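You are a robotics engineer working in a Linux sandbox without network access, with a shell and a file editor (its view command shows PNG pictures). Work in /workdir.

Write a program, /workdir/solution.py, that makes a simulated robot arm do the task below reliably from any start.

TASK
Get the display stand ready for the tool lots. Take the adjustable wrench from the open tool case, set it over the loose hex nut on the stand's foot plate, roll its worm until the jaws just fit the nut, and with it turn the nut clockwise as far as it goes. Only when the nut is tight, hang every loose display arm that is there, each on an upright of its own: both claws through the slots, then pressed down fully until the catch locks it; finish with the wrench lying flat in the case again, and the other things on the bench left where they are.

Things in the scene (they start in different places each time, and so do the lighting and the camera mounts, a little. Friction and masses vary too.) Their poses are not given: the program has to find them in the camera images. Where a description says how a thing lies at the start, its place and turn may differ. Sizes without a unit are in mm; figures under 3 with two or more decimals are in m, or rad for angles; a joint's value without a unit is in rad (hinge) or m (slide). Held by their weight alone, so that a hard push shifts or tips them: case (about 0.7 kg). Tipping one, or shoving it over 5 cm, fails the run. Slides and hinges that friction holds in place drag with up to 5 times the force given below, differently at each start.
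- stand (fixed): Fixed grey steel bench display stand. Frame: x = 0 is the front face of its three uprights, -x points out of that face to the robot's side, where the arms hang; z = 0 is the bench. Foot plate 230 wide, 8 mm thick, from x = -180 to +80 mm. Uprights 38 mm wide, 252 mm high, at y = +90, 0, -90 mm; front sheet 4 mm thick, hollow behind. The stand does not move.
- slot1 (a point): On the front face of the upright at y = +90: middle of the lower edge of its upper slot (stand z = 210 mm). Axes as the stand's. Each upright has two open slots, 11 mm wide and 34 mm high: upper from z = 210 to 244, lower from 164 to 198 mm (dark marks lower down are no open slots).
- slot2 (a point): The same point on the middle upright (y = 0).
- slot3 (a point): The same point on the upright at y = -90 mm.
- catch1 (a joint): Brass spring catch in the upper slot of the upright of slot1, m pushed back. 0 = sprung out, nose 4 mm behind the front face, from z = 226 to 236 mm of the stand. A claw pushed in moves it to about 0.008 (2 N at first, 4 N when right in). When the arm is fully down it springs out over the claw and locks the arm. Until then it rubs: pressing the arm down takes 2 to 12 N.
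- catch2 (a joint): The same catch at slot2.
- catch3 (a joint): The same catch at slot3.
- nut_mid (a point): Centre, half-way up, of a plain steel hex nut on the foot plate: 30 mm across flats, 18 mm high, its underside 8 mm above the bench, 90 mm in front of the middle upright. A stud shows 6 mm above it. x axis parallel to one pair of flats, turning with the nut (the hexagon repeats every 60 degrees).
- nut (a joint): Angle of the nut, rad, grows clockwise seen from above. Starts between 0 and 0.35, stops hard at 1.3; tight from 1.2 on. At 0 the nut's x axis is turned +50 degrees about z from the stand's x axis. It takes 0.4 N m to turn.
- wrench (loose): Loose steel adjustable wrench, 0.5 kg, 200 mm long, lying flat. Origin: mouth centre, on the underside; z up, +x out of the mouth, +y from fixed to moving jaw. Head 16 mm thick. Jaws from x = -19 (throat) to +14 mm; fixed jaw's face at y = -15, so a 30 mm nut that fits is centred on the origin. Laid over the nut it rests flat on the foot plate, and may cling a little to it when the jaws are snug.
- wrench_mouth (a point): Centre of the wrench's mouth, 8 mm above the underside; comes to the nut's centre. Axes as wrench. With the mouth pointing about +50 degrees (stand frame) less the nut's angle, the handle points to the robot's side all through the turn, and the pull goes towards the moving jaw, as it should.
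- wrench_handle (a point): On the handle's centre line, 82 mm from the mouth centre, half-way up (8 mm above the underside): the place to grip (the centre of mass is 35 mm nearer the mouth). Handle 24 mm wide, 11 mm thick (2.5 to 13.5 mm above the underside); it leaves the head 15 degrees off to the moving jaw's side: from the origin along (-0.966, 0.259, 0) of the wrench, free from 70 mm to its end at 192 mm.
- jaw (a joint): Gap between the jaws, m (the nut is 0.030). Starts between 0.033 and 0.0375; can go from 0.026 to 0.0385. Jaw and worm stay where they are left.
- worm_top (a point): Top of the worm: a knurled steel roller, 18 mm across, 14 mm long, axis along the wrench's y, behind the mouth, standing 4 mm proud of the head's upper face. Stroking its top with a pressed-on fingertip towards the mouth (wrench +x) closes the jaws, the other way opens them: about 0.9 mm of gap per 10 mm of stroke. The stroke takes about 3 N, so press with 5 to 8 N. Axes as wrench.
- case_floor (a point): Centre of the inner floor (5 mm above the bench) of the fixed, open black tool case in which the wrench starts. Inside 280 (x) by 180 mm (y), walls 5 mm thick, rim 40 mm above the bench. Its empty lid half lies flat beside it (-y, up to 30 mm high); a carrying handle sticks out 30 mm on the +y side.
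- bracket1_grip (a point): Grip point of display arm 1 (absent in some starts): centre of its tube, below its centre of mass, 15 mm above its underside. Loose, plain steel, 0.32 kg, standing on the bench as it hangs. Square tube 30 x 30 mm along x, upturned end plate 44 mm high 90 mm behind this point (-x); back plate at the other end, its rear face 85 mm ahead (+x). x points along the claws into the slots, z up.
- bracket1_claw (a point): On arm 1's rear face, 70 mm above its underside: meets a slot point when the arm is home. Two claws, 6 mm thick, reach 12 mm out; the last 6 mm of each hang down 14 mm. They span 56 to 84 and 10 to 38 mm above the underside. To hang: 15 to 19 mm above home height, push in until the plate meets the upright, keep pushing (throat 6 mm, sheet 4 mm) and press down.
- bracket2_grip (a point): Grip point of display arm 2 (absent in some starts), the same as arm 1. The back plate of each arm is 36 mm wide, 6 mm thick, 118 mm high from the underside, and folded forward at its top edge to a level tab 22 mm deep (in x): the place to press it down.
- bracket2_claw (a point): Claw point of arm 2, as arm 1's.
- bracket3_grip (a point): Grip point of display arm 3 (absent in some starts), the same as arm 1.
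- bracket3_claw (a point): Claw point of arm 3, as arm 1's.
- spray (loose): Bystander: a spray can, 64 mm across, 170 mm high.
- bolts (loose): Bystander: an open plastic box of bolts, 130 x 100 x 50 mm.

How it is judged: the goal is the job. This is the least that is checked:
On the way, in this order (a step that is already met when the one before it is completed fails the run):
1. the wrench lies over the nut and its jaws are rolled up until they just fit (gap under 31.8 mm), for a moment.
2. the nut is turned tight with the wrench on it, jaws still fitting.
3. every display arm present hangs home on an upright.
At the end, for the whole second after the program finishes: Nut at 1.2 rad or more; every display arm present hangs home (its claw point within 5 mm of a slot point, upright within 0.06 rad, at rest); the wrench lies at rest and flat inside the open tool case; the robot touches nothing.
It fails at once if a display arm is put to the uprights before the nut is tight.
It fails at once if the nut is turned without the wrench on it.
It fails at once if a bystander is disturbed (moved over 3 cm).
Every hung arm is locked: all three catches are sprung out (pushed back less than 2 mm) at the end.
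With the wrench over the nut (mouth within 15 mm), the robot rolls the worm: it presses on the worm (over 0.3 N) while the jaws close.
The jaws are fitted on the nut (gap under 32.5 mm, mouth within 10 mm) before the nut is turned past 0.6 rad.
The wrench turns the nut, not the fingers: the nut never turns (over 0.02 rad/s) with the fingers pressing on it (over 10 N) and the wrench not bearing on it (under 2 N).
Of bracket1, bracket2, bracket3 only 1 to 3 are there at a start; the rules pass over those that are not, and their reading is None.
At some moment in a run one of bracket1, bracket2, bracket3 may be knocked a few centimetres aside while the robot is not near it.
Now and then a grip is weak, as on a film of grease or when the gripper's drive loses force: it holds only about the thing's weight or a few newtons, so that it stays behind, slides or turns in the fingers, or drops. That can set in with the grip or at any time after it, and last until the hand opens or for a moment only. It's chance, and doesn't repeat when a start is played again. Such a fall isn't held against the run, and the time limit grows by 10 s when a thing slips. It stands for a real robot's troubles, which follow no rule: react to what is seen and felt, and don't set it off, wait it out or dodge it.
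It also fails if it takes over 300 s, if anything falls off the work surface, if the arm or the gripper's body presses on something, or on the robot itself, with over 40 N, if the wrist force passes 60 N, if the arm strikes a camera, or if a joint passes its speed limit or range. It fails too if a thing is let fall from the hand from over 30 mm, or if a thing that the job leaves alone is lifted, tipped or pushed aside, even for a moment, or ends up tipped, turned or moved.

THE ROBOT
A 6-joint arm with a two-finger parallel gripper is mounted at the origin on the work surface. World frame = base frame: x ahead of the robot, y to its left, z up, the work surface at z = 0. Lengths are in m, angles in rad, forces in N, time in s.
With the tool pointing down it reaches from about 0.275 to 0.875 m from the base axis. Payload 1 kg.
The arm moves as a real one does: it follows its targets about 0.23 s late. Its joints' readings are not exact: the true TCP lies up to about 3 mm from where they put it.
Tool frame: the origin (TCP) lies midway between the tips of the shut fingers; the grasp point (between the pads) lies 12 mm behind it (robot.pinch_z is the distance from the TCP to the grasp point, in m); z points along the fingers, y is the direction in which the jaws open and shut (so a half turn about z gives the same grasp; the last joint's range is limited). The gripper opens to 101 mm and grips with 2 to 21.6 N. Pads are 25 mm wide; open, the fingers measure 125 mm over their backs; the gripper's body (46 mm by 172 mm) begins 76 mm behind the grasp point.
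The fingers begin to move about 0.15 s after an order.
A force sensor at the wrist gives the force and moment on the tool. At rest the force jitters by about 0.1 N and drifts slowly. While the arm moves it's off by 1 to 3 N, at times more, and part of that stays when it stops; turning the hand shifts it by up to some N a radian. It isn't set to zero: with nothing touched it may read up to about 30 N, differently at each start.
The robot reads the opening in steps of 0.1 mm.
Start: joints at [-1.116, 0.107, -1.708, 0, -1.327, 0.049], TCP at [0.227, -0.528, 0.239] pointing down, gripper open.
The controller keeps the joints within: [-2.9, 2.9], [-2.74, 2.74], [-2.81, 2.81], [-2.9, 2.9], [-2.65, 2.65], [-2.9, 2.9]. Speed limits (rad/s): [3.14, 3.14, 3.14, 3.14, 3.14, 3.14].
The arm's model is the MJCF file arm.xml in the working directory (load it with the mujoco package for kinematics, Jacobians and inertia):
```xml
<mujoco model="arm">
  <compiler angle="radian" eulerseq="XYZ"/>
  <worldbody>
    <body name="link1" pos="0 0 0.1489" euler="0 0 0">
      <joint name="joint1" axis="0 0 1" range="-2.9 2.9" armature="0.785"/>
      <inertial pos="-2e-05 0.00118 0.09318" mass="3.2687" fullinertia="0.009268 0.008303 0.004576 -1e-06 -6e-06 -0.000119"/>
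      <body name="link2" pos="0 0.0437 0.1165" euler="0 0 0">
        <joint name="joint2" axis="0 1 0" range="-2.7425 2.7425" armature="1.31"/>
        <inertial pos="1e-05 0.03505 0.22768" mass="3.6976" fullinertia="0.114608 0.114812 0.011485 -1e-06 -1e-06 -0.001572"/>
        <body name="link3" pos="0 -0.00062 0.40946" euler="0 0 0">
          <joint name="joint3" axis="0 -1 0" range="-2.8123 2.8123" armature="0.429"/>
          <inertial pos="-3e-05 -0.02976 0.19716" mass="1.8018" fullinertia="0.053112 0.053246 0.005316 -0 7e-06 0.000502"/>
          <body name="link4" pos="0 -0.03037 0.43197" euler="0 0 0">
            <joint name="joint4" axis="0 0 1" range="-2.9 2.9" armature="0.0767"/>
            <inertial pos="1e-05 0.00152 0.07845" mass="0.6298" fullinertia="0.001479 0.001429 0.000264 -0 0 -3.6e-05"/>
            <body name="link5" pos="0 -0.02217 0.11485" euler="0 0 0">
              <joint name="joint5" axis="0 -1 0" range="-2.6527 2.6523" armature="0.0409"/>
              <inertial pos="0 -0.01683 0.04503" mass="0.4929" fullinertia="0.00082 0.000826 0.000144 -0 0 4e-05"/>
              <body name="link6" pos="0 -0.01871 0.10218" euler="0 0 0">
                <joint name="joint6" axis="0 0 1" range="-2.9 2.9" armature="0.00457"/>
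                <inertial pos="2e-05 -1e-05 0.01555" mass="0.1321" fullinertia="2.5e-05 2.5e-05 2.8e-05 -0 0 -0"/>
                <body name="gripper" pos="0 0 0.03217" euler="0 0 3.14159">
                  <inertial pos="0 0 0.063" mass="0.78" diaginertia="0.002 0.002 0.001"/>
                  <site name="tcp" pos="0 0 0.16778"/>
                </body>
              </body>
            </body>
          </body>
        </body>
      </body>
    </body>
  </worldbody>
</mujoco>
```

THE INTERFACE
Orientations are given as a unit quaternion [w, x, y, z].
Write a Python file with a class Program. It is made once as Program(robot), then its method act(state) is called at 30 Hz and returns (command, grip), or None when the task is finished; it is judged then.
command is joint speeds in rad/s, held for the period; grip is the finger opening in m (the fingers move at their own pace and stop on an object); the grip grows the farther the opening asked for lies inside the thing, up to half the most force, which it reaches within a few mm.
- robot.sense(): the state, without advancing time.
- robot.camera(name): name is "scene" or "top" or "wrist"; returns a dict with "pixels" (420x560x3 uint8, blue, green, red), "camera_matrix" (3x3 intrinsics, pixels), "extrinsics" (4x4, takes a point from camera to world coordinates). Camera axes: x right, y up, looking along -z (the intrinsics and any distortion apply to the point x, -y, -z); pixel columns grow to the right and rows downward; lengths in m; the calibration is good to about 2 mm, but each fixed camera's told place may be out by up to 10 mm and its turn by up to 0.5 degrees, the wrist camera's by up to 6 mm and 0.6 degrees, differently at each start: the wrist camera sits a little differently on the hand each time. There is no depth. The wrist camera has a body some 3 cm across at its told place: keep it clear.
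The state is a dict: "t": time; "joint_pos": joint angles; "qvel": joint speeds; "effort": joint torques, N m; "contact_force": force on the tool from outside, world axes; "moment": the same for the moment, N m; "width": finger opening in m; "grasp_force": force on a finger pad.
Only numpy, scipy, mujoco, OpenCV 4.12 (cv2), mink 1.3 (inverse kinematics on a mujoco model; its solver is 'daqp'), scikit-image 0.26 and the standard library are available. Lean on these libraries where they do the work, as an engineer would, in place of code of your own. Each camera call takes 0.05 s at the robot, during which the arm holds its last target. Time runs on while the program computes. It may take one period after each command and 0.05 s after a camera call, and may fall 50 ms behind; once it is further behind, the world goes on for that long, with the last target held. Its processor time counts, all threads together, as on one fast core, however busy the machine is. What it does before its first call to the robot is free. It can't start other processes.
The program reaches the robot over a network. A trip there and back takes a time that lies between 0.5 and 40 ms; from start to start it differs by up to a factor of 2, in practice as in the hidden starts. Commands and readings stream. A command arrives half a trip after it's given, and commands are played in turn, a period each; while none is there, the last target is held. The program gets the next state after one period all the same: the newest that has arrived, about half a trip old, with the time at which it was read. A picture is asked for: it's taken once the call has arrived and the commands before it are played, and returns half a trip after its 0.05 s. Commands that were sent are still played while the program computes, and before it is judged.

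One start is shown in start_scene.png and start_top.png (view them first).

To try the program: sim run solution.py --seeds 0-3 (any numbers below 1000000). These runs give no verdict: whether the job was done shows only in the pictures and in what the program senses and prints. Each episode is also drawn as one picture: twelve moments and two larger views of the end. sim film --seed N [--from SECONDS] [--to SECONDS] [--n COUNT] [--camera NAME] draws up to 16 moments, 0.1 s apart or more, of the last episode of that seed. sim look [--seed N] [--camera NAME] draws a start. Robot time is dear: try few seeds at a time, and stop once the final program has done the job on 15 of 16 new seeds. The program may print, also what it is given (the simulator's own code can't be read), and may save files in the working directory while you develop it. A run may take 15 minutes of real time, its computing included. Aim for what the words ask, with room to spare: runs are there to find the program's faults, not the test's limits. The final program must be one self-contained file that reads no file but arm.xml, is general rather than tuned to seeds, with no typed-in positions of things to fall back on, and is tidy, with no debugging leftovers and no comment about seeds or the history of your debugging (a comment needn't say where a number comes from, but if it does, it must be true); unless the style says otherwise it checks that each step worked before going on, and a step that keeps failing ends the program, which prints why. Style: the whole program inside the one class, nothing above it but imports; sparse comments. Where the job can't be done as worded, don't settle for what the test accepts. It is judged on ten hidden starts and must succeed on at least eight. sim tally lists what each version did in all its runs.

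View /workdir/start_scene.png

View /workdir/start_top.png

```bash
cd /workdir; ls -la; cat arm.xml; sim --help; nproc; python -V
```

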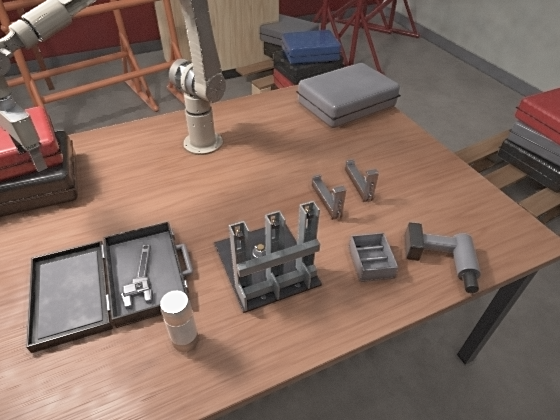

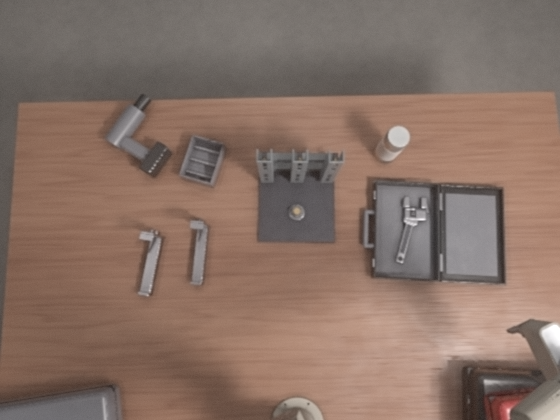

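```text
total 616
drwxr-xr-x  3 agent agent   4096 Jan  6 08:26 .
drwxr-xr-x 23 root  root    4096 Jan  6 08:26 ..
-rw-r--r--  1 agent agent   2086 Jan  1  1970 arm.xml
drwxr-xr-x  2 agent agent   4096 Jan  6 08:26 pics
-rw-r--r--  1 agent agent 336783 Jan  1  1970 start_scene.png
-rw-r--r--  1 agent agent 271170 Jan  1  1970 start_top.png
<mujoco model="arm">
  <compiler angle="radian" eulerseq="XYZ"/>
  <worldbody>
    <body name="link1" pos="0 0 0.1489" euler="0 0 0">
      <joint name="joint1" axis="0 0 1" range="-2.9 2.9" armature="0.785"/>
      <inertial pos="-2e-05 0.00118 0.09318" mass="3.2687" fullinertia="0.009268 0.008303 0.004576 -1e-06 -6e-06 -0.000119"/>
      <body name="link2" pos="0 0.0437 0.1165" euler="0 0 0">
        <joint name="joint2" axis="0 1 0" range="-2.7425 2.7425" armature="1.31"/>
        <inertial pos="1e-05 0.03505 0.22768" mass="3.6976" fullinertia="0.114608 0.114812 0.011485 -1e-06 -1e-06 -0.001572"/>
        <body name="link3" pos="0 -0.00062 0.40946" euler="0 0 0">
          <joint name="joint3" axis="0 -1 0" range="-2.8123 2.8123" armature="0.429"/>
          <inertial pos="-3e-05 -0.02976 0.19716" mass="1.8018" fullinertia="0.053112 0.053246 0.005316 -0 7e-06 0.000502"/>
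          <body name="link4" pos="0 -0.03037 0.43197" euler="0 0 0">
            <joint name="joint4" axis="0 0 1" range="-2.9 2.9" armature="0.0767"/>
            <inertial pos="1e-05 0.00152 0.07845" mass="0.6298" fullinertia="0.001479 0.001429 0.000264 -0 0 -3.6e-05"/>
            <body name="link5" pos="0 -0.02217 0.11485" euler="0 0 0">
              <joint name="joint5" axis="0 -1 0" range="-2.6527 2.6523" armature="0.0409"/>
              <inertial pos="0 -0.01683 0.04503" mass="0.4929" fullinertia="0.00082 0.000826 0.000144 -0 0 4e-05"/>
              <body name="link6" pos="0 -0.01871 0.10218" euler="0 0 0">
                <joint name="joint6" axis="0 0 1" range="-2.9 2.9" armature="0.00457"/>
                <inertial pos="2e-05 -1e-05 0.01555" mass="0.1321" fullinertia="2.5e-05 2.5e-05 2.8e-05 -0 0 -0"/>
                <body name="gripper" pos="0 0 0.03217" euler="0 0 3.14159">
                  <inertial pos="0 0 0.063" mass="0.78" diaginertia="0.002 0.002 0.001"/>
                  <site name="tcp" pos="0 0 0.16778"/>
                </body>
              </body>
            </body>
          </body>
        </body>
      </body>
    </body>
  </worldbody>
</mujoco>usage: sim [-h] {run,look,film,tally} ...

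positional arguments:
  {run,look,film,tally}

options:
  -h, --help            show this help message and exit
4
Python 3.13.15
```

```bash
cd /workdir; for c in run look film tally; do sim $c --help; done; ls pics; sim tally; pip list 2>/dev/null
```

```text
usage: sim run [-h] [--seeds SEEDS] [--film] program

positional arguments:
  program

options:
  -h, --help     show this help message and exit
  --seeds SEEDS
  --film
usage: sim look [-h] [--seed SEED] [--camera CAMERA]

options:
  -h, --help       show this help message and exit
  --seed SEED
  --camera CAMERA
usage: sim film [-h] [--seed SEED] [--from START] [--to STOP] [--n N]
                [--camera CAMERA]

options:
  -h, --help       show this help message and exit
  --seed SEED
  --from START
  --to STOP
  --n N
  --camera CAMERA
usage: sim tally [-h] [program]

positional arguments:
  program

options:
  -h, --help  show this help message and exit
no runs yet
```

```bash
cd /workdir; for s in 0 1 2 3 4 5; do time sim look --seed $s --camera top; done; sim look --seed 1 --camera wrist;  sim look --seed 1; ls pics
```

```text
picture: /workdir/pics/look_1.png
picture: /workdir/pics/look_2.png
picture: /workdir/pics/look_3.png
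picture: /workdir/pics/look_4.png
picture: /workdir/pics/look_5.png
picture: /workdir/pics/look_6.png
picture: /workdir/pics/look_7.png
picture: /workdir/pics/look_8.png
look_1.png
look_2.png
look_3.png
look_4.png
look_5.png
look_6.png
look_7.png
look_8.png

real	0m4.239s
user	0m0.048s
sys	0m0.008s

real	0m4.407s
user	0m0.058s
sys	0m0.017s

real	0m3.956s
user	0m0.064s
sys	0m0.017s

real	0m3.284s
user	0m0.032s
sys	0m0.009s

real	0m3.045s
user	0m0.065s
sys	0m0.009s

real	0m3.429s
user	0m0.036s
sys	0m0.018s
```

```bash
cd /workdir; python -c "
import cv2,numpy as np
im=[cv2.imread(f'pics/look_{i}.png') for i in range(1,9)]
print([i.shape for i in im])
cv2.imwrite('m.png',np.vstack([np.hstack(im[0:3]),np.hstack(im[3:6]),np.hstack(im[6:8]+[im[7]*0])]))"
```

View /workdir/m.png

```text
[(420, 560, 3), (420, 560, 3), (420, 560, 3), (420, 560, 3), (420, 560, 3), (420, 560, 3), (420, 560, 3), (420, 560, 3)]
```

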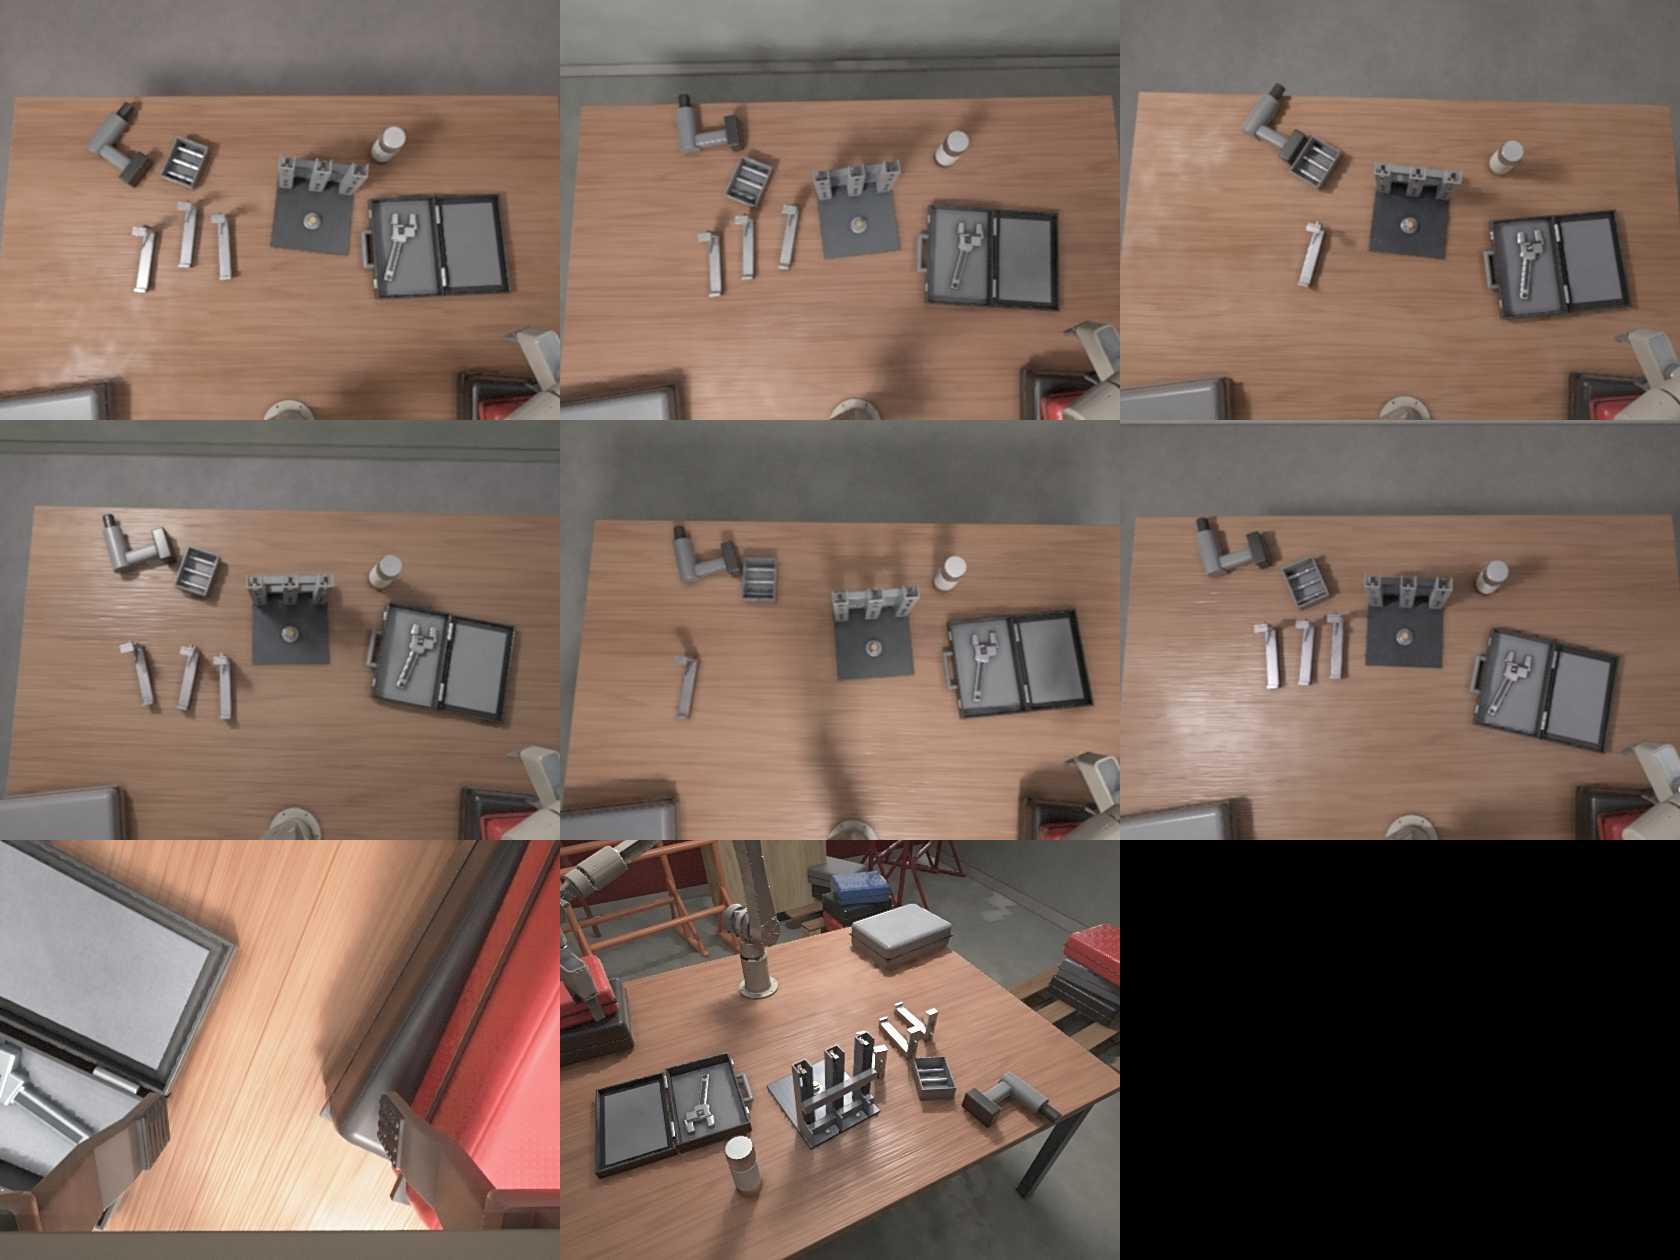

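```bash
cd /workdir; mkdir -p d; cat > p0.py <<'E'
import numpy as np, mujoco, pickle
class Program:
    def __init__(s, robot):
        s.r=robot
        np.set_printoptions(precision=4,suppress=True)
        print([a for a in dir(robot) if not a.startswith('_')], robot.pinch_z)
        st=robot.sense(); print(st)
        m=mujoco.MjModel.from_xml_path('arm.xml'); d=mujoco.MjData(m)
        d.qpos[:]=st['joint_pos']; mujoco.mj_kinematics(m,d)
        T=np.eye(4); T[:3,:3]=d.site_xmat[0].reshape(3,3); T[:3,3]=d.site_xpos[0]; print(T)
        for n in ('top','scene','wrist'):
            c=robot.camera(n); print(n,{k:v for k,v in c.items() if k!='pixels'})
        print(np.linalg.inv(T)@c['extrinsics'])
    def act(s,st): return None
E
sim run p0.py --seeds 0-1
```

```text
seed 0: ran (1.53 s)
  peaks (forces smoothed over 0.04 s; joint_speed as a share of its limit): {'wrist_N': 0.14, 'joint_speed': 0.0}
  printed:
    ['MotionError', 'camera', 'pinch_z', 'sense'] 0.0115
    {'t': 0.0, 'joint_pos': array([-1.1161,  0.1068, -1.7078,  0.0026, -1.3271,  0.049 ]), 'qvel': array([ 0.0022, -0.0011,  0.0001,  0.0003, -0.0004,  0.0001]), 'effort': array([  0.038 , -17.1353,  14.664 ,  -0.6279,  -0.0434,   0.0186]), 'contact_force': array([  7.3593,  14.2761, -23.9209]), 'moment': array([ 0.4632, -0.0196,  0.1315]), 'grasp_force': 0.0, 'width': 0.100772}
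    [[ 0.3941 -0.9191  0.0022  0.2276]
     [-0.9191 -0.3941  0.0013 -0.5279]
     [-0.0003 -0.0025 -1.      0.2383]
     [ 0.      0.      0.      1.    ]]
    top {'camera_matrix': array([[430.1623,   0.    , 281.8848],
           [  0.    , 430.1623, 207.3513],
           [  0.    ,   0.    ,   1.    ]]), 'extrinsics': array([[-0.0102,  0.9889, -0.1485,  0.4336],
           [-0.9999, -0.0098,  0.003 ,  0.0219],
           [ 0.0015,  0.1485,  0.9889,  1.2815],
           [ 0.    ,  0.    ,  0.    ,  1.    ]])}
    scene {'camera_matrix': array([[419.0425,   0.    , 277.2901],
           [  0.    , 419.0425, 212.3757],
           [  0.    ,   0.    ,   1.    ]]), 'extrinsics': array([[ 0.4311, -0.6485,  0.6273,  1.323 ],
           [ 0.9023,  0.3058, -0.304 , -0.3217],
           [ 0.0053,  0.6971,  0.717 ,  0.9922],
           [ 0.    ,  0.    ,  0.    ,  1.    ]])}
    wrist {'camera_matrix': array([[329.6451,   0.    , 284.513 ],
           [  0.    , 329.6451, 213.1161],
           [  0.    ,   0.    ,   1.    ]]), 'extrinsics': array([[-0.9198,  0.3803,  0.0967,  0.2524],
           [-0.3924, -0.8895, -0.2339, -0.5915],
           [-0.0029, -0.2531,  0.9674,  0.387 ],
           [ 0.    ,  0.    ,  0.    ,  1.    ]])}
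    [[-0.0018  0.9675  0.2528  0.0682]
     [ 1.      0.0016  0.0009  0.0018]
     [ 0.0004  0.2528 -0.9675 -0.1487]
     [ 0.      0.      0.      1.    ]]
seed 1: ran (1.56 s)
  peaks (forces smoothed over 0.04 s; joint_speed as a share of its limit): {'wrist_N': 0.14, 'joint_speed': 0.0}
  printed:
    ['MotionError', 'camera', 'pinch_z', 'sense'] 0.0115
    {'t': 0.0, 'joint_pos': array([-1.1161,  0.1068, -1.7078,  0.0026, -1.3271,  0.049 ]), 'qvel': array([ 0.0014, -0.0005,  0.0003,  0.0008,  0.002 ,  0.0012]), 'effort': array([  0.0481, -17.1963,  14.687 ,  -0.6209,   0.008 ,   0.0433]), 'contact_force': array([  2.1623, -13.5161,  -6.1658]), 'moment': array([0.0402, 0.004 , 0.0143]), 'grasp_force': 0.0, 'width': 0.100772}
    [[ 0.3941 -0.9191  0.0022  0.2276]
     [-0.9191 -0.3941  0.0013 -0.5279]
     [-0.0003 -0.0025 -1.      0.2383]
     [ 0.      0.      0.      1.    ]]
    top {'camera_matrix': array([[430.1623,   0.    , 281.8848],
           [  0.    , 430.1623, 207.3513],
           [  0.    ,   0.    ,   1.    ]]), 'extrinsics': array([[-0.0201,  0.9875, -0.1566,  0.4103],
           [-0.9998, -0.0207, -0.0022,  0.0336],
           [-0.0054,  0.1565,  0.9877,  1.3   ],
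           [ 0.    ,  0.    ,  0.    ,  1.    ]])}
    scene {'camera_matrix': array([[419.0425,   0.    , 277.2901],
           [  0.    , 419.0425, 212.3757],
           [  0.    ,   0.    ,   1.    ]]), 'extrinsics': array([[ 0.4543, -0.6251,  0.6347,  1.3279],
           [ 0.8908,  0.3126, -0.3298, -0.3442],
           [ 0.0077,  0.7152,  0.6988,  0.9516],
           [ 0.    ,  0.    ,  0.    ,  1.    ]])}
    wrist {'camera_matrix': array([[329.6451,   0.    , 284.513 ],
           [  0.    , 329.6451, 213.1161],
           [  0.    ,   0.    ,   1.    ]]), 'extrinsics': array([[-0.9198,  0.3804,  0.0967,  0.2525],
           [-0.3925, -0.8895, -0.2339, -0.5915],
           [-0.003 , -0.2531,  0.9674,  0.387 ],
           [ 0.    ,  0.    ,  0.    ,  1.    ]])}
    [[-0.0017  0.9675  0.2528  0.0682]
     [ 1.      0.0016  0.0009  0.0018]
     [ 0.0005  0.2528 -0.9675 -0.1487]
     [ 0.      0.      0.      1.    ]]
2 run
```

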